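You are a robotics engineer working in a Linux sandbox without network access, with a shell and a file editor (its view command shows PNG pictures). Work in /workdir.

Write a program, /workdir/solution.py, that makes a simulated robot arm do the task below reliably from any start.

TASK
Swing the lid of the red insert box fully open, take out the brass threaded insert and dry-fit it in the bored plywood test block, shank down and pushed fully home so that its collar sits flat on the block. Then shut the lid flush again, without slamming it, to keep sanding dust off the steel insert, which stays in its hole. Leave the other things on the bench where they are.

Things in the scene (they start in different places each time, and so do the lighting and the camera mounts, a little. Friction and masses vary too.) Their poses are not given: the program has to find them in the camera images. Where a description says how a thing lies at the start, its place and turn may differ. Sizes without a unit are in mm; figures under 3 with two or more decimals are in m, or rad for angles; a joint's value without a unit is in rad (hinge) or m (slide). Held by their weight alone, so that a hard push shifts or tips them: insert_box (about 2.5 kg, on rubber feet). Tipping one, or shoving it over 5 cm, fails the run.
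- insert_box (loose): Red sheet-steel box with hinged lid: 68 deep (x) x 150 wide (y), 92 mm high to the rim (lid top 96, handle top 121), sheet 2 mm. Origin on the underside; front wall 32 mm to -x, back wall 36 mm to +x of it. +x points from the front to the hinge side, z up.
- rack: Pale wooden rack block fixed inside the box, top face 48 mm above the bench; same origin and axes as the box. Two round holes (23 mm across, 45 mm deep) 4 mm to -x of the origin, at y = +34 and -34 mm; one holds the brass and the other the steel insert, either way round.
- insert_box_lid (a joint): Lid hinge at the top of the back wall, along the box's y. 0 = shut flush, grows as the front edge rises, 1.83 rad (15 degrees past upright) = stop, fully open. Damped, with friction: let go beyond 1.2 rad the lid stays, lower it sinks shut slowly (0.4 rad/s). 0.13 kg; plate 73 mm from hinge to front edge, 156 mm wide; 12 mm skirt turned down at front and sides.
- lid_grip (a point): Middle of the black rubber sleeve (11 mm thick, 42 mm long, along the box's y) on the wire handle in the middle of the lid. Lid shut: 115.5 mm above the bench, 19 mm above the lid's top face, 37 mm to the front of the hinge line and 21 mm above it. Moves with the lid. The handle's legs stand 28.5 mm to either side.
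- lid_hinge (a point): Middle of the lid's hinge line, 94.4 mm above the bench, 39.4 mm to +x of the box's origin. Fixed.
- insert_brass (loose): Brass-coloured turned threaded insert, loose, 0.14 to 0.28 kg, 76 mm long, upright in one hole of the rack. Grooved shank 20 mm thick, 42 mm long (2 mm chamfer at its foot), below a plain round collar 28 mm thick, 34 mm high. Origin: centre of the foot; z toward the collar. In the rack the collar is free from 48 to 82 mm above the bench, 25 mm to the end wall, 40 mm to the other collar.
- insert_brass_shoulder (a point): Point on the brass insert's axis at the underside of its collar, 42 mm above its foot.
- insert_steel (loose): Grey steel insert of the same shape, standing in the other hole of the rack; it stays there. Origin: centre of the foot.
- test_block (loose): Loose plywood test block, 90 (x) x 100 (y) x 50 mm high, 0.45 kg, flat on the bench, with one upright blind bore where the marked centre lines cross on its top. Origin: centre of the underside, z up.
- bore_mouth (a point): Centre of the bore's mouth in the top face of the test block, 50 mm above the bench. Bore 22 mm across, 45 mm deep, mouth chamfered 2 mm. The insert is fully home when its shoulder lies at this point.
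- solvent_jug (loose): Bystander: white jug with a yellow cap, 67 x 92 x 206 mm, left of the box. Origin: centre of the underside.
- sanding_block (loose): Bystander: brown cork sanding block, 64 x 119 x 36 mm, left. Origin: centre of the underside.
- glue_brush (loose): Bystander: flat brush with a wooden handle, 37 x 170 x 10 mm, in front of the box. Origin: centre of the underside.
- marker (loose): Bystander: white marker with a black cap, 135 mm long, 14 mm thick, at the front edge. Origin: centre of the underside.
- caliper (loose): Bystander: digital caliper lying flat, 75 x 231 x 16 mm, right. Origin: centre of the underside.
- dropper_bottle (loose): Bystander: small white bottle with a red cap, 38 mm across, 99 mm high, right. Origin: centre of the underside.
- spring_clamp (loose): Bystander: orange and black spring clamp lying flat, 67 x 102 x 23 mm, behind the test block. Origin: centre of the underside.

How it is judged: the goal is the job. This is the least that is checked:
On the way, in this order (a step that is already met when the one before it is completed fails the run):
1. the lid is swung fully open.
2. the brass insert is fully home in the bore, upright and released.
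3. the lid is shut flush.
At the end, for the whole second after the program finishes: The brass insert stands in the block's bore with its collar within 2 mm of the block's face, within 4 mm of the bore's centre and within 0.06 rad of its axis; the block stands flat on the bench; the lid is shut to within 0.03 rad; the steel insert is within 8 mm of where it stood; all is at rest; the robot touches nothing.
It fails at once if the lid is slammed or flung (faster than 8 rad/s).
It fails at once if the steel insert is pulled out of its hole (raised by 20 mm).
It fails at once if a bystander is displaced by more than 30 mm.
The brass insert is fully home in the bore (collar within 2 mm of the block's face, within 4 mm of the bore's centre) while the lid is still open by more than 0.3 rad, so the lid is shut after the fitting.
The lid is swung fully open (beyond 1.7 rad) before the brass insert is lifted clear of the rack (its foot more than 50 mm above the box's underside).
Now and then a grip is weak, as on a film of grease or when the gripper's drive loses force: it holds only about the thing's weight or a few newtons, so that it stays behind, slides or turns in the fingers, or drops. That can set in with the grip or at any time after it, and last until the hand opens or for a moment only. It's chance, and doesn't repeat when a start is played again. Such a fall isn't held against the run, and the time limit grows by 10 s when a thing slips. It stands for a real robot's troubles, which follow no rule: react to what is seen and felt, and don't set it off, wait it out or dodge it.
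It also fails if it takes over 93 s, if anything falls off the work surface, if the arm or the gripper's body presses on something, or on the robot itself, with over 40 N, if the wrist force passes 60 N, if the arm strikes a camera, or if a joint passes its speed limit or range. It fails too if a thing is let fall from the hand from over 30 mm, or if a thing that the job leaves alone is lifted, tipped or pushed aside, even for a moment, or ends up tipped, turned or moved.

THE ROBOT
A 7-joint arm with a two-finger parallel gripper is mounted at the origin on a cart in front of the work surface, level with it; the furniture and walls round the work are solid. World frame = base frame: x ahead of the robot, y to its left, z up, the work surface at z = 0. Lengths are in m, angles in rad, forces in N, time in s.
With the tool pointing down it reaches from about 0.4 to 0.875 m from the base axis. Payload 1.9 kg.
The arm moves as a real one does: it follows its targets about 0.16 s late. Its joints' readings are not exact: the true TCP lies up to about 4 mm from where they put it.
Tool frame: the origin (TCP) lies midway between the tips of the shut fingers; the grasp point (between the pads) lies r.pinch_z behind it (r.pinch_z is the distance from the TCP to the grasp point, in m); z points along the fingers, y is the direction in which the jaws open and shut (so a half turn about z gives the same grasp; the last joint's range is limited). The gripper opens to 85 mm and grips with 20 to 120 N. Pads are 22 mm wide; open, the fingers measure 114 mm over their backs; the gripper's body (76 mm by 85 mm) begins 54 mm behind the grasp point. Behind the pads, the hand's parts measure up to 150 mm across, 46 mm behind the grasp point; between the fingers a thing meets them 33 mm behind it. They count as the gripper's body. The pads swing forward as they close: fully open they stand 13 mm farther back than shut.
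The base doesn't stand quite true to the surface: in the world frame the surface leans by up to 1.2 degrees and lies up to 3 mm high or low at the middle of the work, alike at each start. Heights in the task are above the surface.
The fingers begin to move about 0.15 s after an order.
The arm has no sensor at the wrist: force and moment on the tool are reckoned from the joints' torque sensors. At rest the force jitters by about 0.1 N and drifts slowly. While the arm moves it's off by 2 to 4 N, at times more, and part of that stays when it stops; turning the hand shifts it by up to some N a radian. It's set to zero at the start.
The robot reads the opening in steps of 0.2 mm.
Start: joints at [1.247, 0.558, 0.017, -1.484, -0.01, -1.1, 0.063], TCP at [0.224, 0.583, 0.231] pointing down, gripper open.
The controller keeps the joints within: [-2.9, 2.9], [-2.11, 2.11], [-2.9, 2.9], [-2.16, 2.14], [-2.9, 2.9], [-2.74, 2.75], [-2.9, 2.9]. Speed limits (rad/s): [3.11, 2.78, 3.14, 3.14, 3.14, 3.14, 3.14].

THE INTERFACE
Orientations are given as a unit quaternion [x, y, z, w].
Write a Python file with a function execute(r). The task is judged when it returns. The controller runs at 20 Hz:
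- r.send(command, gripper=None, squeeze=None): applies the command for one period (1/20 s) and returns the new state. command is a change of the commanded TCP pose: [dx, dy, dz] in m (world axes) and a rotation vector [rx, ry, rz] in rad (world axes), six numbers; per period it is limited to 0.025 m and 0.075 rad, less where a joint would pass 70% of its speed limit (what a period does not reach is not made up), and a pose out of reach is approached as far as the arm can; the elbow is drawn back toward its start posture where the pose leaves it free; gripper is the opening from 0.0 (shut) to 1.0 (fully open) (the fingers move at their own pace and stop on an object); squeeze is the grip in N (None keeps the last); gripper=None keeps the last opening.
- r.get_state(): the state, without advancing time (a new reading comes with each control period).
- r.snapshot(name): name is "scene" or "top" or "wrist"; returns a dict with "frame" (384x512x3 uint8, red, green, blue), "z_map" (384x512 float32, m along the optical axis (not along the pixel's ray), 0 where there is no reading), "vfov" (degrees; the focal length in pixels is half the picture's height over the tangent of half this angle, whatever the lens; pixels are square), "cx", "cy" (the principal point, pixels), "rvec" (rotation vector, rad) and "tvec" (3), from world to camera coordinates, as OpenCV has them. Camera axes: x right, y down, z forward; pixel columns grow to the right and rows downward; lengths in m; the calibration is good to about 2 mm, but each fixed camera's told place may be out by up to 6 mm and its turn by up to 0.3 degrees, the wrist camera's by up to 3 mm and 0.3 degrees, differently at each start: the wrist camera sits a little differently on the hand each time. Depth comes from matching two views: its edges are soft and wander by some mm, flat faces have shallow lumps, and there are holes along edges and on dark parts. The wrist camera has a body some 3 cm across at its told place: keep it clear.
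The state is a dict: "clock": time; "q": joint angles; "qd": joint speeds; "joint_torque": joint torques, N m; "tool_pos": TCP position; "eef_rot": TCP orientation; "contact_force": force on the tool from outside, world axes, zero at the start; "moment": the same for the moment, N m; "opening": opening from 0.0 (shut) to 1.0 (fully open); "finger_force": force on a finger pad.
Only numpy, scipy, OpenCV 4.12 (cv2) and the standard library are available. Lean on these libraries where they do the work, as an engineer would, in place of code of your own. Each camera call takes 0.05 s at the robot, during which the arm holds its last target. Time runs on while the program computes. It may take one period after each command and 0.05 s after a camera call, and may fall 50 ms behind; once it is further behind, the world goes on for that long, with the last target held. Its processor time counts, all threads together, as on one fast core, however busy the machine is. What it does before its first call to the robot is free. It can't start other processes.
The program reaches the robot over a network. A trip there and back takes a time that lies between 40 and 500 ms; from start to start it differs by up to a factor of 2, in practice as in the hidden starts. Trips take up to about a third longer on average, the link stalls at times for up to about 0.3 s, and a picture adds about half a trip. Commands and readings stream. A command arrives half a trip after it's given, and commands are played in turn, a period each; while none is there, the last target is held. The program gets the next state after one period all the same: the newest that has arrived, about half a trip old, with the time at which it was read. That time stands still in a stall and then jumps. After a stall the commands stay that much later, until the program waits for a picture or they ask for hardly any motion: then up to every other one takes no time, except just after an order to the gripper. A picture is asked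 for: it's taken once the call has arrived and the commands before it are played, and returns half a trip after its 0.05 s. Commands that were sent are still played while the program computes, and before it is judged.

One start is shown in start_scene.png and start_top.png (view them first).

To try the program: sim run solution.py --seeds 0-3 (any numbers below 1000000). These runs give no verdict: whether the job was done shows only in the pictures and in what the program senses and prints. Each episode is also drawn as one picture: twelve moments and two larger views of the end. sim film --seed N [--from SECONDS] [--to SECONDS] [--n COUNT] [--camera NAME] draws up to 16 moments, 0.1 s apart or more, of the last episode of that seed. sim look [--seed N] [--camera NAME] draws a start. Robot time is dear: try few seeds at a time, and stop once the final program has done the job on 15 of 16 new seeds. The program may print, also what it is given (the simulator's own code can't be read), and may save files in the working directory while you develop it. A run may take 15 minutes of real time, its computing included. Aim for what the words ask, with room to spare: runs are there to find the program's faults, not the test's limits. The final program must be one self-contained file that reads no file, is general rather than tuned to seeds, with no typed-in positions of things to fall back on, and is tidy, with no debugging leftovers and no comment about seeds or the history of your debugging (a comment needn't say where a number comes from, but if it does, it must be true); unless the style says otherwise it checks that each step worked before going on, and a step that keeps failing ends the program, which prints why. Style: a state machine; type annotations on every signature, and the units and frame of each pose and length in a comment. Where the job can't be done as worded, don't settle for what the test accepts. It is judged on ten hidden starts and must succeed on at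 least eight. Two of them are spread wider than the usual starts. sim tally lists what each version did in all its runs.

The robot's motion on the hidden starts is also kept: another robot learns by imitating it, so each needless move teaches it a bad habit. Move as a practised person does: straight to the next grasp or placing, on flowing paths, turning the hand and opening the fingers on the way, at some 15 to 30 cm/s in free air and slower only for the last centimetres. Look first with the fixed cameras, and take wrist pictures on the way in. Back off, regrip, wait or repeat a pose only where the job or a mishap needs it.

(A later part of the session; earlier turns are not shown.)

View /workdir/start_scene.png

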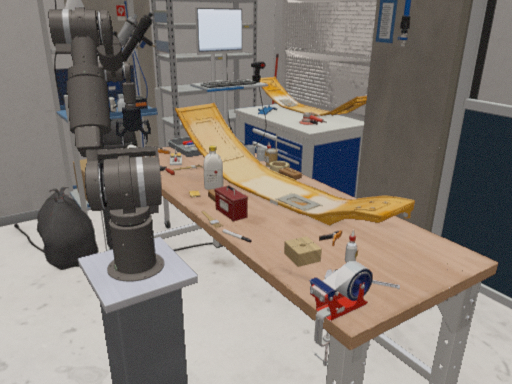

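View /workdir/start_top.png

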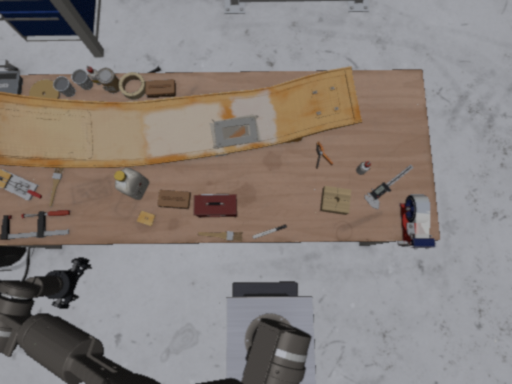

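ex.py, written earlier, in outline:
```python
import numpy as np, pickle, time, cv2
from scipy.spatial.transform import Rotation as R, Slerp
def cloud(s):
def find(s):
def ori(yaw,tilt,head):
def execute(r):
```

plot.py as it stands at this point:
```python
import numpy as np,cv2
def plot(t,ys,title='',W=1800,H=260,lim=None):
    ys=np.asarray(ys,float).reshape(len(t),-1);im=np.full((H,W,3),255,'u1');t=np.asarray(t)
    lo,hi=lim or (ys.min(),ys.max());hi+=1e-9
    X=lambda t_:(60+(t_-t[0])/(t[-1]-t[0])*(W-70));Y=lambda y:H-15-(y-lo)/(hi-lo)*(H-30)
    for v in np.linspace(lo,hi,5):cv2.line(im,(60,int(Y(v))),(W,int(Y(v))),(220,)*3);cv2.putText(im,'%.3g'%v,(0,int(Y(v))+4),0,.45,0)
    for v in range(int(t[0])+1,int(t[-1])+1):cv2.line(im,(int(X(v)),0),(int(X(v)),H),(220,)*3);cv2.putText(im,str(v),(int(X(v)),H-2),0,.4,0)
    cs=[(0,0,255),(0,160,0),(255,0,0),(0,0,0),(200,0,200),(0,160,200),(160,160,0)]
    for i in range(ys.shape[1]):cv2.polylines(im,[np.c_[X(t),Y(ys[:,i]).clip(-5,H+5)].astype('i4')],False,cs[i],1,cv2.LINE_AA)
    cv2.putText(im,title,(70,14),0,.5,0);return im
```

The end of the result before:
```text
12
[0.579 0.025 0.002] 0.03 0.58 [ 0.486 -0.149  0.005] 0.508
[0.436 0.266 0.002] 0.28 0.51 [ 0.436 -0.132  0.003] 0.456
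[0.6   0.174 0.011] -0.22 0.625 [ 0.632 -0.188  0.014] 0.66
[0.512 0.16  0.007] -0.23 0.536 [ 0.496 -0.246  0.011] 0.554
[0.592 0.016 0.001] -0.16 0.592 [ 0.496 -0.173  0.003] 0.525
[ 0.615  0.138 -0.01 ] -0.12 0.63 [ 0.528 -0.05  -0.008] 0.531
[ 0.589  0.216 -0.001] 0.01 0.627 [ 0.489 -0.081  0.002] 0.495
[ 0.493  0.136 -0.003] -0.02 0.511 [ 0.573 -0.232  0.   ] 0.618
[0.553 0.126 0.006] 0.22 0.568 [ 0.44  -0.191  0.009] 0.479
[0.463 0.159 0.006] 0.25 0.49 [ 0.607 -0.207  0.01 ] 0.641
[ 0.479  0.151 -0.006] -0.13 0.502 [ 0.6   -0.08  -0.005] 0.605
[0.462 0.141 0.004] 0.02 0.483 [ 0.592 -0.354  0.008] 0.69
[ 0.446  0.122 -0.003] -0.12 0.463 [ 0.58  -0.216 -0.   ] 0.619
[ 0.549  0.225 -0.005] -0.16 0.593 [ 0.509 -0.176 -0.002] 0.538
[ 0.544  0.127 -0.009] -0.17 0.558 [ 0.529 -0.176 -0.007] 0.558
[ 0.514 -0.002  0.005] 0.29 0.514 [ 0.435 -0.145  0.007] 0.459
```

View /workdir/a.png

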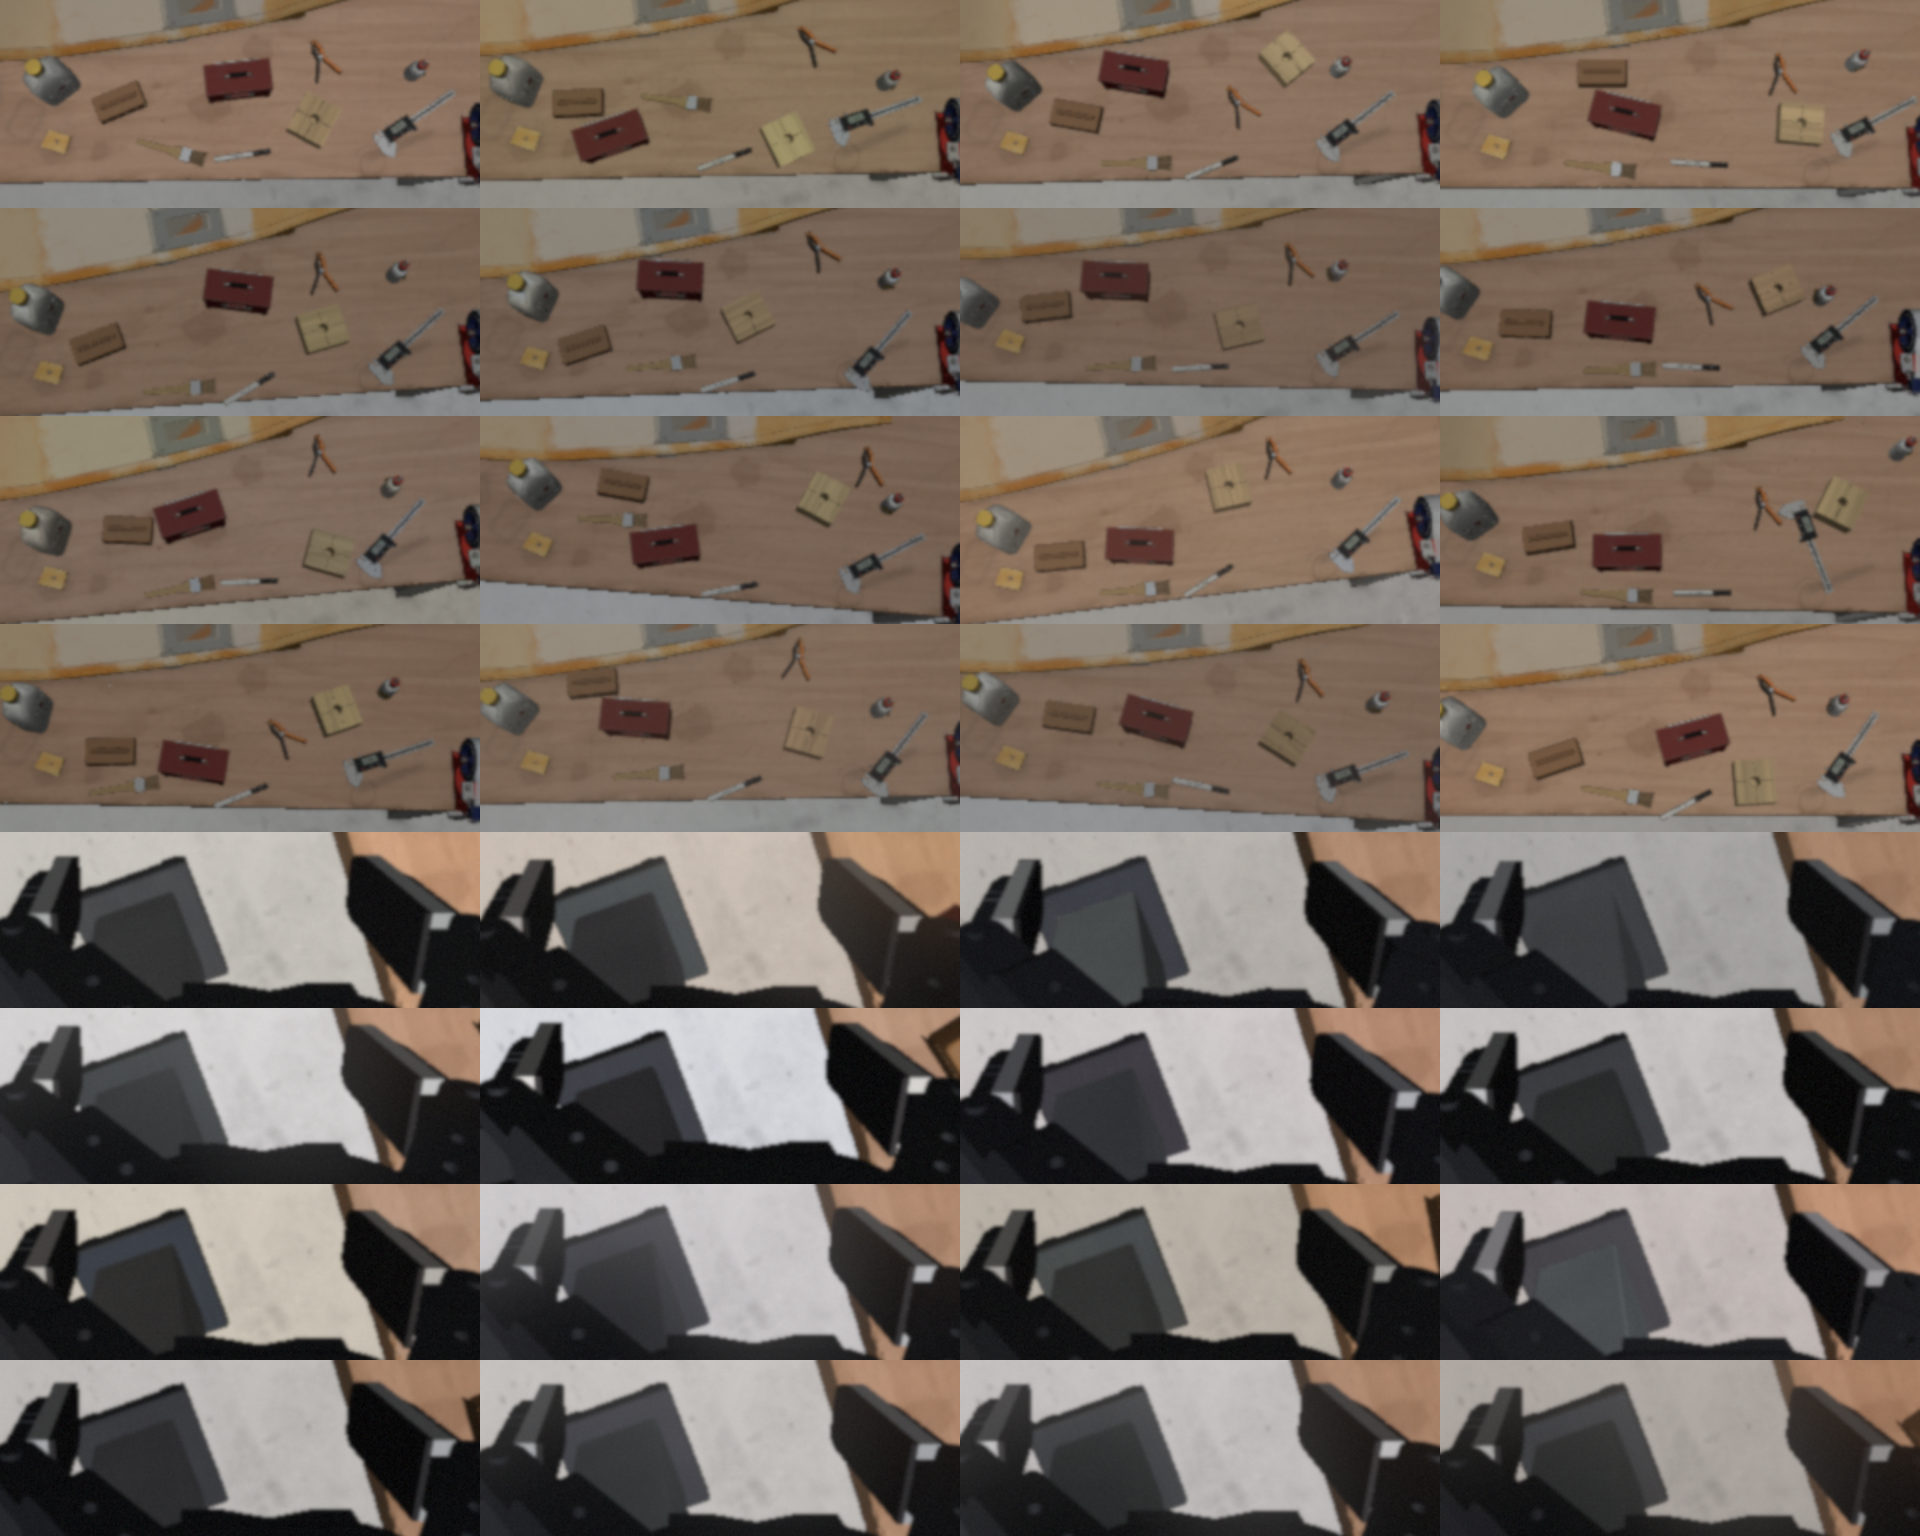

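```bash
cd /workdir; cat > cal.py <<'E'
import pickle,glob,numpy as np,cv2
from scipy.spatial.transform import Rotation as R
from scipy.ndimage import map_coordinates as mc
from scipy.optimize import minimize
from ex import cloud
np.set_printoptions(precision=2,suppress=True,linewidth=150)
D=[pickle.load(open(f,'rb')) for f in sorted(glob.glob('data/g_*'))]
def edges(g):
    yi,yo,zt,zb,w=g
    # a, b, brighter-side direction
    E=[((w,yi,zt),(w,yo,zt),(0,0,1)),((w,-yi,zt),(w,-yo,zt),(0,0,1)),
       ((w,yi,zt),(-w,yi,zt),(0,0,1)),((w,-yi,zt),(-w*.2,-yi,zt),(0,0,1)),
       ((-w,yi,zt),(-w,yi,zt-15),(-1,0,0)),((w,yo,zt),(w,yo,zt-10),(0,1,0)),((w,-yo,zt),(w,-yo,zt-7),(0,-1,0)),
       ((w,yi+1.5,zb),(w,yo,zb),(0,0,-1)),((w,-yi-1.5,zb),(w,-yo,zb),(0,0,-1))]
    u=np.linspace(.15,.85,6)[:,None]
    P=np.vstack([np.array(a)+u*(np.array(b)-a) for a,b,n in E]);T=np.repeat([np.subtract(b,a) for a,b,n in E],6,0);N=np.repeat([n for a,b,n in E],6,0)
    return P*1e-3,T*1e-3,N*1e-3
def mk(d):
    s=d['wrist'];st=d['s'];o=R.from_quat(st['eef_rot']).as_matrix();K=192/np.tan(np.radians(s['vfov'])/2);Rc=R.from_rotvec(s['rvec']).as_matrix()
    def pr(p):
        c=(p@o.T+st['tool_pos'])@Rc.T+s['tvec'];return c[...,:2]/c[...,2:]*K+[s['cx'],s['cy']]
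    g=cv2.GaussianBlur(cv2.cvtColor(s['frame'],cv2.COLOR_RGB2GRAY).astype('f4'),(0,0),1);gy,gx=np.gradient(g)
    def score(geo,t):
        P,T,N=edges(geo);p=pr(P);tt=pr(P+T*.01)-p;n=tt[:,::-1]*[1,-1];n/=np.linalg.norm(n,axis=1)[:,None];n*=np.sign((n*(pr(P+N)-p)).sum(1))[:,None]
        q=pr(P+t[...,None,:]*1e-3);c=[q[...,1],q[...,0]]
        v=mc(gx,c,order=1)*n[:,0]+mc(gy,c,order=1)*n[:,1];return (np.sign(v)*np.sqrt(abs(v))).mean(-1)
    return score,pr
def best(sc,geo):
    t=np.zeros(3)
    for st,n in((1,6),(.25,4)):
        G=t+np.stack(np.meshgrid(*[np.arange(-n,n+1)*st]*3),-1).reshape(-1,3);v=sc(geo,G);t=G[v.argmax()]
    return t,v.max()
S=[mk(d) for d in D];geo=np.array([42.5,50,-13,-50.5,11])
for it in range(3):
    B=[best(s,geo) for s,_ in S];T=np.array([b[0] for b in B]);print(geo,T.mean(0),T.std(0),np.mean([b[1] for b in B]),np.min([b[1] for b in B]))
    if it==0:print(T.T)
    f=lambda x:-sum(s(np.array([x[0],x[1],-13,x[2],x[3]]),t+x[4:]) for (s,_),t in zip(S,T))
    x0=np.r_[geo[[0,1,3,4]],0,0,0];x=minimize(f,x0,method='Powell',options=dict(xtol=.02,maxfev=300)).x;geo=np.array([x[0],x[1],-13,x[2],x[3]])
print(T.T)
ims=[]
for d,(s,pr),t in zip(D,S,T):
    o=R.from_quat(d['s']['eef_rot']);Q=o.inv().apply(cloud(d['wrist'])[d['wrist']['z_map']>0]-d['s']['tool_pos'])*1e3-t
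    m=(abs(Q[:,0])<7)&(abs(Q[:,1]-42.5)<6)&(abs(Q[:,2]+33)<12);k=(abs(Q[:,0]-19)<6)&(abs(abs(Q[:,1])-28)<8)&(abs(Q[:,2]+87)<8)
    pm=(abs(Q[:,1])<10)&(abs(Q[:,0])<30)&(abs(Q[:,2]+85)<10)
    print(t,np.median(Q[m,1]).round(2),np.median(Q[k,0]).round(2),np.median(Q[pm,0]).round(2))
    im=cv2.resize(d['wrist']['frame'][225:300,180:470,::-1],None,fx=3,fy=3,interpolation=cv2.INTER_CUBIC)
    for p in (pr(edges(geo)[0]+t*1e-3)-[180,225]+.5)*3:cv2.circle(im,tuple(p.astype(int)),1,(0,0,255),-1)
    ims.append(im)
cv2.imwrite('a.png',np.vstack([np.hstack(ims[i:i+2]) for i in range(0,12,2)]))
E
python3 cal.py
```

View /workdir/a.png

```text
[ 42.5  50.  -13.  -50.5  11. ] [ 0.41  2.06 -0.55] [1.14 1.23 1.29] 3.79104349767434 3.3172917959384933
[[ 1.   -0.25 -1.25 -1.    1.5   2.75  0.75  1.    0.    0.75 -0.75 -1.25  1.75  0.5   1.5  -0.5 ]
 [ 2.25  0.    2.5   3.25  2.25  3.    3.    1.25  1.25  3.25  0.25  2.75  2.    3.75 -0.5   2.75]
 [-1.5  -0.75  0.   -0.75  2.5   1.5  -2.25 -1.   -0.75 -1.    1.25  0.   -2.   -1.5  -2.   -0.5 ]]
[ 43.42  50.85 -13.   -47.72  10.22] [-0.36  2.05 -0.36] [1.18 1.28 1.27] 4.947021280443224 4.130729064749641
[ 43.46  50.96 -13.   -47.54  10.33] [-0.58  2.11 -0.28] [1.14 1.26 1.25] 4.962044060806187 4.145074909469612
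[[ 0.   -1.25 -2.25 -1.75  0.5   2.   -0.25  0.   -1.   -0.25 -1.75 -2.25  0.75 -0.5   0.25 -1.5 ]
 [ 2.25  0.    2.75  3.25  2.25  3.    3.    1.25  1.25  3.5   0.25  3.    2.    3.75 -0.5   2.75]
 [-1.   -0.5   0.5  -0.75  2.75  1.5  -2.   -1.   -0.5  -0.75  1.25  0.75 -1.75 -1.   -1.5  -0.5 ]]
[ 0.    2.25 -1.  ] 42.41 18.51 12.59
[-1.25  0.   -0.5 ] 42.68 18.35 12.34
[-2.25  2.75  0.5 ] 42.33 18.15 12.14
[-1.75  3.25 -0.75] 41.73 19.0 13.03
[0.5  2.25 2.75] 42.43 18.41 12.41
[2.  3.  1.5] 42.1 18.39 12.41
[-0.25  3.   -2.  ] 42.08 18.81 12.93
[ 0.    1.25 -1.  ] 42.29 18.54 12.61
[-1.    1.25 -0.5 ] 42.18 18.54 12.54
[-0.25  3.5  -0.75] 41.66 18.68 12.74
[-1.75  0.25  1.25] 42.6 18.28 12.32
[-2.25  3.    0.75] 42.16 18.31 12.38
[ 0.75  2.   -1.75] 41.98 18.77 12.84
[-0.5   3.75 -1.  ] 42.21 18.45 12.47
[ 0.25 -0.5  -1.5 ] 42.61 18.59 12.63
[-1.5   2.75 -0.5 ] 42.33 18.57 12.55
```

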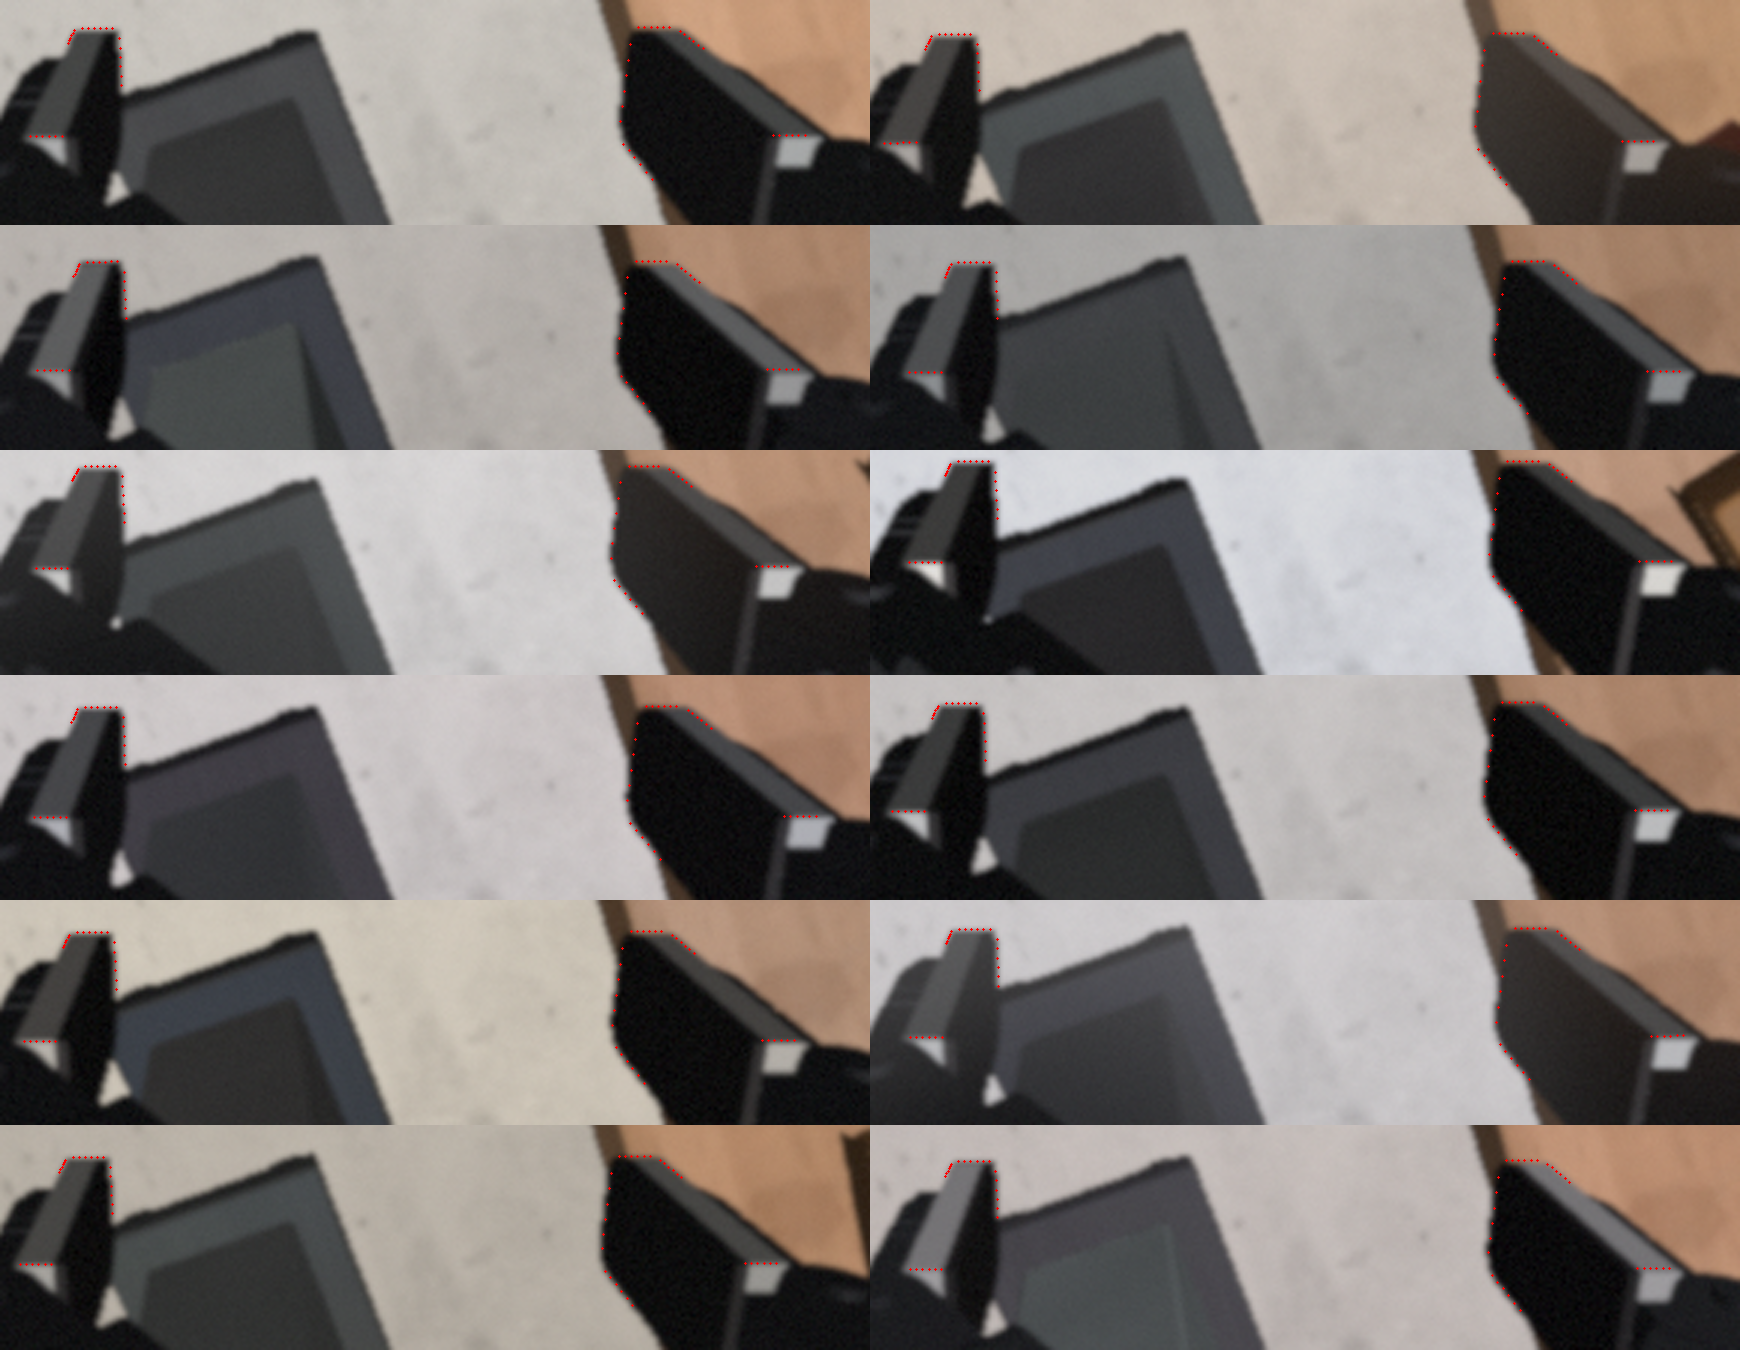

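```bash
cd /workdir; cat > solution.py <<'E'
"""first draft"""
from __future__ import annotations

from collections import deque
from typing import Any, Callable

import cv2
import numpy as np
from scipy.ndimage import map_coordinates
from scipy.spatial.transform import RigidTransform as Pose
from scipy.spatial.transform import Rotation, Slerp

Array = np.ndarray
PERIOD = 0.05
STROKE = 0.085
HINGE = np.array([0.0394, 0.0, 0.0944])
SLEEVE = np.array([-0.037, 0.0, 0.0211])
LID_TOP = 0.096
LID_STOP = 1.83

def pose(p, rot=None): return Pose.from_components(np.asarray(p, float), Rotation.identity() if rot is None else rot)
def hand_down(heading, tilt=0.0): return Rotation.from_euler("xzy", [np.pi, heading, tilt])
def on_lid(p, angle): return HINGE + Rotation.from_euler("y", angle).apply(p)
def wrist_reach(tcp): return float(np.linalg.norm(tcp.apply([0, 0, -0.3224]) - [0, 0, 0.3014]))

class View:
    def __init__(self, shot, shift=None):
        self.rgb = shot["frame"]; self.depth = shot["z_map"]
        self.focal = 0.5 * self.depth.shape[0] / np.tan(np.radians(shot["vfov"]) / 2)
        self.centre = np.array([shot["cx"], shot["cy"]])
        self.camera = pose(shot["tvec"], Rotation.from_rotvec(shot["rvec"])).inv()
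        if shift is not None: self.camera = self.camera * pose(shift)
        v, u = np.indices(self.depth.shape, dtype=np.float32)
        self.rays = np.dstack([(u - shot["cx"]) / self.focal, (v - shot["cy"]) / self.focal, np.ones_like(u)]).astype(np.float32)
    def cloud(self, frame):
        m = (frame.inv() * self.camera).as_matrix()[:3]
        p = cv2.transform(self.rays * self.depth[..., None], m)
        p[self.depth == 0] = np.nan
        return p
    def project(self, frame, pts):
        m = (self.camera.inv() * frame).as_matrix()
        c = pts @ m[:3, :3].T + m[:3, 3]
        return c[..., :2] / c[..., 2:] * self.focal + self.centre
    def plan(self, frame, half, step):
        xs, ys = (np.arange(-h, h + step / 2, step) for h in half)
        g = np.dstack([*np.meshgrid(xs, ys, indexing="ij"), np.zeros((len(xs), len(ys)))])
        px = self.project(frame, g).astype(np.float32)
        return cv2.remap(self.rgb, px, None, cv2.INTER_LINEAR), g

def fit_bench(view):
    p = view.cloud(Pose.identity())[::3, ::3]; c = view.rgb[::3, ::3].astype(float) + 1
    m = (p[..., 0] > 0.38) & (p[..., 0] < 1.0) & (abs(p[..., 1]) < 0.6) & (abs(p[..., 2]) < 0.03)
    p, c = p[m], c[m]; c /= c.sum(1, keepdims=True)
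    p = p[np.abs(c - np.median(c[p[:, 0] < 0.6], 0)).sum(1) < 0.025]
    a = np.c_[p[:, :2], np.ones(len(p))]; keep = p[:, 0] < 0.65
    for _ in range(6):
        k = np.linalg.lstsq(a[keep], p[keep, 2], rcond=None)[0]; e = abs(a @ k - p[:, 2]); keep = e < 3 * np.median(e[keep])
    return pose([0, 0, k[2]], Rotation.align_vectors([-k[0], -k[1], 1], [0, 0, 1])[0])

def find_slab(p, lo, hi, size, extra=True):
    m = cv2.morphologyEx(((p[..., 2] > lo) & (p[..., 2] < hi) & extra).astype("u1"), cv2.MORPH_CLOSE, np.ones((3, 3)))
    m = cv2.morphologyEx(m, cv2.MORPH_OPEN, np.ones((3, 3)))
    n, lab, st, _ = cv2.connectedComponentsWithStats(m); best = (0.04, None)
    for i in np.flatnonzero(st[1:, 4] > 150) + 1:
        q = p[lab == i]; q = q[(q[:, 2] > lo) & (q[:, 2] < hi)]
        c, (w, h), a = cv2.minAreaRect(q[:, :2]); e = abs(min(w, h) - size[0]) + abs(max(w, h) - size[1])
        a = (np.radians(a) + (np.pi / 2 if w > h else 0) + np.pi / 2) % np.pi - np.pi / 2
        if e < best[0]: best = (e, pose([*c, np.median(q[:, 2])], Rotation.from_euler("z", a)))
    return best[1]

def camera_shift(view, tcp):
    yi, yo, zt, zb, w = 0.0435, 0.051, -0.013, -0.0475, 0.0103
    E = np.array([((w,yi,zt),(w,yo,zt),(0,0,1)),((w,-yi,zt),(w,-yo,zt),(0,0,1)),
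       ((w,yi,zt),(-w,yi,zt),(0,0,1)),((w,-yi,zt),(0,-yi,zt),(0,0,1)),
       ((-w,yi,zt),(-w,yi,zt-.015),(-1,0,0)),((w,yo,zt),(w,yo,zt-.01),(0,1,0)),((w,-yo,zt),(w,-yo,zt-.007),(0,-1,0)),
       ((w,yi+.0015,zb),(w,yo,zb),(0,0,-1)),((w,-yi-.0015,zb),(w,-yo,zb),(0,0,-1))])
    P = np.linspace(E[:, 0], E[:, 1], 7)[1:-1]
    g = cv2.GaussianBlur(cv2.cvtColor(view.rgb, cv2.COLOR_RGB2GRAY).astype("f4"), (0, 0), 1)
    a, b, c = (view.project(tcp, x) for x in (E[:, 0], E[:, 1], E[:, 0] + 0.001 * E[:, 2]))
    n = (b - a)[:, ::-1] * [1, -1]; n *= (np.sign((n * (c - a)).sum(1)) / np.linalg.norm(n, axis=1))[:, None]
    t = np.zeros(3)
    for st, k in ((0.001, 5), (0.00025, 4)):
        G = t + st * np.mgrid[-k:k + 1, -k:k + 1, -k:k + 1].reshape(3, -1).T
        q = view.project(tcp, P + G[:, None, None])
        hi, lo = (cv2.remap(g, (q + s * n).reshape(len(G), -1, 2).astype("f4"), None, cv2.INTER_LINEAR) for s in (1, -1))
        v = hi - lo; t = G[(np.sign(v) * np.sqrt(abs(v))).mean(1).argmax()]
    print("cam", t * 1e3)
    return -(view.camera.rotation.inv() * tcp.rotation).apply(t)

def refine_box(view, box):
    p = view.cloud(box)
    lid = find_slab(p, LID_TOP - 0.007, LID_TOP + 0.007, (0.076, 0.156), (abs(p[..., 0]) < 0.07) & (abs(p[..., 1]) < 0.11))
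    print("lid", lid.translation, lid.rotation.as_rotvec())
    f = box * lid * pose([0, 0, 0.0195])
    im, g = view.plan(f, (0.018, 0.035), 0.0005); red = im[..., 0].astype(float)
    dark = red < 0.5 * (np.median(red) + np.percentile(red, 5))
    n, lab, st, _ = cv2.connectedComponentsWithStats(dark.astype("u1")); q = g[lab == 1 + st[1:, 4].argmax()]
    print("sleeve", q.mean(0), np.ptp(q, axis=0), np.polyfit(q[:,1],q[:,0],1)[0])
    return f * pose(q.mean(0) - HINGE - SLEEVE)

def find_bore(view, block):
    p = view.cloud(block)
    top = find_slab(p, -0.008, 0.008, (0.09, 0.1), (abs(p[..., 0]) < 0.08) & (abs(p[..., 1]) < 0.08))
    print('top',top.translation)
    return block * top

class Arm:
    def __init__(self, r):
        self.r = r; self.state = r.get_state(); self.goal = self.tcp; self.sent = self.goal
        self.w = np.hanning(9)[1:-1]; self.w /= self.w.sum()
        self.queue = deque([self.goal] * 7, 7); self.past = deque([self.goal] * 11, 11)
        self.trim = np.zeros(6); self.opening = None; self.squeeze = None; self.servo = True
    @property
    def tcp(self): return pose(self.state["tool_pos"], Rotation.from_quat(self.state["eef_rot"]))
    def tick(self, goal):
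        self.goal = goal; self.queue.append(goal); q = Pose.concatenate(list(self.queue))
        ref = pose(self.w @ q.translation, q.rotation.mean(self.w)); self.past.append(ref)
        cmd = pose(ref.translation + self.trim[:3], Rotation.from_rotvec(self.trim[3:]) * ref.rotation)
        clock = self.state["clock"]
        self.state = self.r.send(np.r_[cmd.translation - self.sent.translation, (cmd.rotation * self.sent.rotation.inv()).as_rotvec()], gripper=self.opening, squeeze=self.squeeze)
        self.sent = cmd
        if self.servo and self.state["clock"] > clock:
            h = Pose.concatenate(list(self.past)[:-3]); t = self.tcp
            e = np.c_[h.translation - t.translation, (h.rotation * t.rotation.inv()).as_rotvec()]
            if np.linalg.norm(e[-1, :3] - e[-3, :3]) < 0.13 * 2 * PERIOD:
                e = np.linspace(e[:-1], e[1:], 12).reshape(-1, 6)
                e = e[np.linalg.norm(e * [1, 1, 1, .1, .1, .1], axis=1).argmin()]
                self.trim += np.clip(e, -0.004, 0.004) * [.15, .15, .15, .05, .05, .05]
    def move(self, goal, speed=0.25, turn=1.1, guard=None):
        a = self.goal
        n = int(np.ceil(max(np.linalg.norm(goal.translation - a.translation) / speed, (goal.rotation * a.rotation.inv()).magnitude() / turn, 1e-6) / PERIOD))
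        u = np.arange(1, n + 1) / n
        rots = Slerp([0, 1], Rotation.concatenate([a.rotation, goal.rotation]))(u)
        for s, rot in zip(u, rots):
            self.tick(pose(a.translation + s * (goal.translation - a.translation), rot))
            if guard and guard(): return True
        return False
    def hold(self, t=0.3):
        for _ in range(round(t / PERIOD)): self.tick(self.goal)
    def grip(self, w, squeeze=None): self.opening = w / STROKE; self.squeeze = squeeze

def execute(r):
    arm = Arm(r)
    top = View(r.snapshot("top")); shift = camera_shift(View(r.snapshot("wrist")), arm.tcp)
    bench = fit_bench(top); p = top.cloud(bench); roi = (p[..., 0] > 0.33) & (p[..., 0] < 0.85) & (abs(p[..., 1]) < 0.6)
    box = bench * find_slab(p, 0.08, 0.125, (0.076, 0.156), roi) * pose([-0.003, 0, -LID_TOP])
    block = bench * find_slab(p, 0.041, 0.06, (0.09, 0.1), roi)
    look = lambda: View(r.snapshot("wrist"), shift)
    def cage(angle, tilt, depth, side):
        return box * pose(on_lid(SLEEVE, angle), hand_down(np.pi / 2, tilt)) * pose([0, side, depth])
    t0 = next((t for t in np.arange(-0.3, 0.2, 0.02) if wrist_reach(cage(0, t, 0.01, 0)) > 0.46), 0.2)
    t1 = next((t for t in np.arange(0.8, 0, -0.02) if wrist_reach(cage(LID_STOP, t, -0.02, 0)) < 0.875), 0)
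    print("tilts", t0, t1, "box", box.translation, box.rotation.as_rotvec())
    arm.grip(0.026, 20)
    arm.move(cage(0, t0, -0.105, 0) * pose([0.03,0,0]), 0.3); arm.move(cage(0, t0, -0.065, 0), 0.12)
    v = look(); b2 = fit_bench(v); print(bench.rotation.as_rotvec(), b2.rotation.as_rotvec())
    box = pose(box.translation, b2.rotation * bench.rotation.inv() * box.rotation)
    box = refine_box(v, box); print("box", box.translation, box.rotation.as_rotvec())
    arm.move(cage(0, t0, -0.02, 0), 0.12); arm.move(cage(0, t0, 0.01, 0), 0.06); arm.grip(0.015); arm.hold(0.15)
    look()
    arm.move(cage(0, t0, 0.01, 0.002), 0.03)
    n = 50
    for i in range(1, n + 1):
        s = i / n; u = 0.5 * s + 0.5 * s * s * (3 - 2 * s)
        arm.tick(cage(LID_STOP * u, t0 + (t1 - t0) * u ** 1.4, np.interp(u, [0, .35], [0.01, 0.007]), 0.002))
    arm.hold(0.5); look()
    arm.move(cage(LID_STOP, t1, -0.012, 0), 0.08)
    arm.grip(0.038)
    yaw = box.rotation
    arm.move(box * pose([0.085, 0, 0.19], hand_down(1.3, 0.6 * t1)), 0.2, 0.8)
    arm.move(box * pose([0.02, 0, 0.195], hand_down(0.3, 0.05)), 0.2, 1.2)
    arm.move(box * pose([-0.008, 0, 0.165], hand_down(0, 0)), 0.12, 1.0); arm.hold(0.1)
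    v = look(); p = v.cloud(box); res = []
    for y in (0.034, -0.034):
        m = (np.hypot(p[..., 0] + 0.004, p[..., 1] - y) < 0.019) & (abs(p[..., 2] - 0.082) < 0.004)
        c = v.rgb[m].mean(0); res.append(((c[0] - c[2]) / c.sum(), p[m].mean(0))); print(y, c, p[m].mean(0), m.sum())
    g = max(res, key=lambda x: x[0])[1]
    at = lambda z: box * pose([g[0], g[1], g[2] + z], hand_down(0))
    arm.move(at(0.03), 0.15); arm.move(at(-0.022), 0.07); arm.hold(0.25)
    arm.servo = False; arm.grip(0, 50); arm.hold(0.55); print("grip", arm.state["opening"] * 85, arm.state["finger_force"])
    arm.move(at(0.025), 0.1); arm.servo = True; arm.move(at(0.095), 0.2)
    rot = at(0).rotation
    over = lambda z, b: pose(b.apply([0, 0, z + 0.054]), rot)
    e = over(0.065, block); d = e.translation - arm.goal.translation; d /= np.linalg.norm(d)
    arm.move(pose(e.translation - 0.06 * d, rot), 0.28); arm.move(pose(e.translation - 0.035 * d, rot), 0.12)
    block = find_bore(look(), block)
    arm.move(over(0.025, block), 0.15); arm.move(over(0.008, block), 0.06); arm.hold(0.3); look()
    f0 = arm.state["contact_force"][2]
    hit = arm.move(over(-0.047, block), 0.03, guard=lambda: arm.state["contact_force"][2] - f0 > 8)
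    arm.servo = False; arm.hold(0.6)
    print("hit", hit, (block.inv() * arm.tcp).translation, arm.state["contact_force"][2] - f0); look()
    if (block.inv() * arm.tcp).translation[2] > 0.03: return
    arm.grip(0.05); arm.hold(0.3); arm.servo = True
    arm.move(over(0.05, block), 0.2); look(); arm.grip(0)
    def push(a, gap=0.0): return box * pose(on_lid([-0.058, -0.05, 0.0016 + gap], a) + [0.011, 0, 0], hand_down(0))
    arm.move(box * pose([0.09, -0.11, 0.16], hand_down(0)), 0.28); arm.move(push(LID_STOP, 0.018), 0.2)
    arm.move(push(LID_STOP), 0.08)
    for a in np.linspace(LID_STOP, 0.08, 40): arm.tick(push(a))
    arm.hold(0.2)
    arm.move(box * pose([-0.02, -0.04, 0.17], hand_down(0)), 0.2); arm.hold(0.4); look()
E
cat > wrap.txt <<'E'

_exec = execute
class _Rec:
    def __init__(s, r): s.r=r; s.log=[]; s.pics=[]; s.pinch_z=r.pinch_z; s.cmd=np.zeros(3); s.g=None
    def get_state(s): return s.r.get_state()
    def send(s, c, gripper=None, squeeze=None):
        if gripper is not None: s.g=gripper
        c, g, squeeze = _hook(s, c, s.g, squeeze)
        st=s.r.send(c, gripper=g, squeeze=squeeze); s.cmd=s.cmd+c[:3]
        import sys; a=sys._getframe(1).f_locals.get('self')
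        s.log.append((st, s.cmd, a.past[-1].translation, a.trim.copy())); return st
    def snapshot(s, n):
        x=s.r.snapshot(n); s.pics.append((n,x,s.r.get_state())); return x
def _hook(s, c, g, sq): return c, g, sq
#HOOK
def execute(r):
    import pickle, time
    np.set_printoptions(precision=4, suppress=True, linewidth=170)
    x=_Rec(r)
    try: _exec(x)
    finally:
        n='data/r_%d.pkl'%(time.time()*1000%1e9); print(n); pickle.dump(dict(log=x.log,pics=x.pics),open(n,'wb'))
E
cat > dev.sh <<'E'
#!/bin/bash
cat solution.py wrap.txt > dev.py; [ -n "$2" ] && cat $2 >> dev.py; sim run dev.py --seeds $1
E
chmod +x dev.sh
cat > show.py <<'E'
import pickle,sys,numpy as np,cv2
from plot import plot
d=pickle.load(open(sys.argv[1],'rb'));L=d['log']
t=np.array([l[0]['clock'] for l in L]);p=np.array([l[0]['tool_pos'] for l in L]);c=np.array([l[2] for l in L]);F=np.array([l[0]['contact_force'] for l in L])
e=np.zeros_like(p)
for i in range(10,len(p)):
    h=np.linspace(c[i-10:i-3],c[i-9:i-2],20).reshape(-1,3)-p[i];e[i]=-h[np.linalg.norm(h,axis=1).argmin()]
v=np.r_[0,np.linalg.norm(np.diff(p,axis=0),axis=1)/np.maximum(np.diff(t),.02)]
ims=[plot(t,e*1e3,'cross err',lim=(-6,6)),plot(t,[l[3][:3]*1e3 for l in L],'trim'),plot(t,F,'F'),plot(t,[[l[0]['opening']*85,l[0]['finger_force']] for l in L],'open',H=180),plot(t,np.c_[v,p[:,2]],'v,z'),plot(t,[l[0]['q'] for l in L],'q',H=200)]
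cv2.imwrite('b.png',np.vstack(ims))
ims=[cv2.putText(s['frame'][...,::-1].copy(),'%d %.1f'%(i,st['clock']),(5,20),0,.7,(0,255,0),2) for i,(n,s,st) in enumerate(d['pics']) if i>1]
ims+=[ims[0]*0]*(-len(ims)%4)
cv2.imwrite('a.png',np.vstack([np.hstack(ims[i:i+4]) for i in range(0,len(ims),4)]))
E
./dev.sh 0; python3 show.py $(ls -t data/r_*|head -1)
```

```text
seed 0: stopped at 0.28 s: the program stopped with an error, or used up its computing time (0.28 s)
  peaks (forces smoothed over 0.04 s; joint_speed as a share of its limit): {'wrist_N': 0.08, 'joint_speed': 0.0}
  printed:
    Traceback (most recent call last):
      File "/workdir/dev.py", line 220, in execute
        try: _exec(x)
             ~~~~~^^^
      File "/workdir/dev.py", line 146, in execute
        box = bench * find_slab(p, 0.08, 0.125, (0.076, 0.156), roi) * pose([-0.003, 0, -LID_TOP])
                      ~~~~~~~~~^^^^^^^^^^^^^^^^^^^^^^^^^^^^^^^^^^^^^
      File "/workdir/dev.py", line 66, in find_slab
        c, (w, h), a = cv2.minAreaRect(q[:, :2]); e = abs(min(w, h) - size[0]) + abs(max(w, h) - size[1])
                       ~~~~~~~~~~~~~~~^^^^^^^^^^
    cv2.error: OpenCV(4.12.0) /io/opencv/modules/imgproc/src/convhull.cpp:143: error: (-215:Assertion failed) total >= 0 && (depth == CV_32F || depth == CV_32S) in function 'convexHull'
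    
    cam [-2.    3.25 -0.25]
    data/r_213914396.pkl
1 run
Traceback (most recent call last):
  File "/workdir/show.py", line 8, in <module>
    v=np.r_[0,np.linalg.norm(np.diff(p,axis=0),axis=1)/np.maximum(np.diff(t),.02)]
              ~~~~~~~~~~~~~~^^^^^^^^^^^^^^^^^^^^^^^^^^
numpy.exceptions.AxisError: axis 1 is out of bounds for array of dimension 1
```

```bash
cd /workdir; sed -i 's/cv2.minAreaRect(q\[:, :2\])/cv2.minAreaRect(q[:, :2].astype("f4"))/' solution.py
cat > t1.py <<'E'
import pickle,glob,time
from solution import *
np.set_printoptions(precision=4, suppress=True, linewidth=170)
for f in sorted(glob.glob('data/e_*')):
    d=pickle.load(open(f,'rb'));t=time.time();top=View(d['top']);n,s,st=d['pics'][0]
    sh=camera_shift(View(s),pose(st['tool_pos'],Rotation.from_quat(st['eef_rot'])));print(time.time()-t)
    bench=fit_bench(top);p=top.cloud(bench);roi = (p[..., 0] > 0.33) & (p[..., 0] < 0.85) & (abs(p[..., 1]) < 0.6)
    box = bench * find_slab(p, 0.08, 0.125, (0.076, 0.156), roi) * pose([-0.003, 0, -LID_TOP]);print(time.time()-t,p.dtype,bench.rotation.as_rotvec(),box.translation)
    for n,s,st in d['pics']:
        if n in('amid','a','b','e'):
            t=time.time();v=View(s,sh);b=fit_bench(v);x=refine_box(v,pose(box.translation, b.rotation * bench.rotation.inv() * box.rotation));print('  ==',n,x.translation,x.rotation.as_rotvec(),time.time()-t)
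E
python3 t1.py
```

```text
cam [-1.5  0.   1. ]
0.01486825942993164
0.02305316925048828 float32 [-0.0081  0.0158  0.    ] [ 0.4312  0.264  -0.0002]
lid [ 0.0074 -0.0076  0.0962] [0.     0.     0.0284]
sleeve [-0.0019  0.0003  0.    ] [0.013 0.048 0.   ] -0.009398110594902887
  == amid [0.4363 0.2578 0.    ] [-0.0105  0.016   0.33  ] 0.012428760528564453
lid [ 0.0087 -0.0087  0.0968] [0.     0.     0.0114]
sleeve [-0.0026  0.0017  0.    ] [0.013 0.045 0.   ] -0.023335811061667093
  == a [0.4368 0.2583 0.0006] [-0.0125  0.0138  0.3131] 0.010294675827026367
lid [ 0.0083 -0.0086  0.0965] [0.     0.     0.0053]
sleeve [-0.0025  0.0009  0.    ] [0.013 0.046 0.   ] -0.030899606389300123
  == b [0.4368 0.2577 0.0003] [-0.0124  0.0144  0.307 ] 0.011190176010131836
lid [ 0.0071 -0.0085  0.0959] [0.     0.     0.0247]
sleeve [0.0005 0.0006 0.    ] [0.011 0.043 0.   ] 0.006775401918396487
  == e [ 0.4385  0.2579 -0.0003] [-0.0111  0.0169  0.3264] 0.012714147567749023
cam [-2.    3.25  0.5 ]
0.01175999641418457
0.020112991333007812 float32 [-0.013   0.0173  0.    ] [0.5077 0.1594 0.0054]
lid [-0.0018  0.0047  0.0929] [ 0.      0.     -0.0097]
sleeve [-0.0012 -0.0004  0.    ] [0.013  0.0455 0.    ] -0.0198775970031777
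  == amid [0.5034 0.1649 0.0023] [-0.0144  0.0158 -0.2317] 0.011365652084350586
lid [0.0004 0.0041 0.0933] [ 0.      0.     -0.0089]
sleeve [-0.0024 -0.0001  0.    ] [0.0125 0.043  0.    ] -0.007445655869990431
  == a [0.5042 0.1643 0.0027] [-0.0145  0.0144 -0.231 ] 0.010701894760131836
lid [0.0003 0.0043 0.0927] [ 0.      0.     -0.0249]
sleeve [-0.0021 -0.003   0.    ] [0.013  0.0565 0.    ] 0.027569125602406326
  == b [0.5038 0.1617 0.0021] [-0.0148  0.0145 -0.2469] 0.010958671569824219
lid [0.0043 0.0022 0.0929] [ 0.      0.     -0.0253]
sleeve [-0.0004  0.0002  0.    ] [0.011  0.0415 0.    ] -0.011139956607550835
  == e [0.5097 0.1615 0.0022] [-0.0121  0.0124 -0.2474] 0.013102293014526367
```

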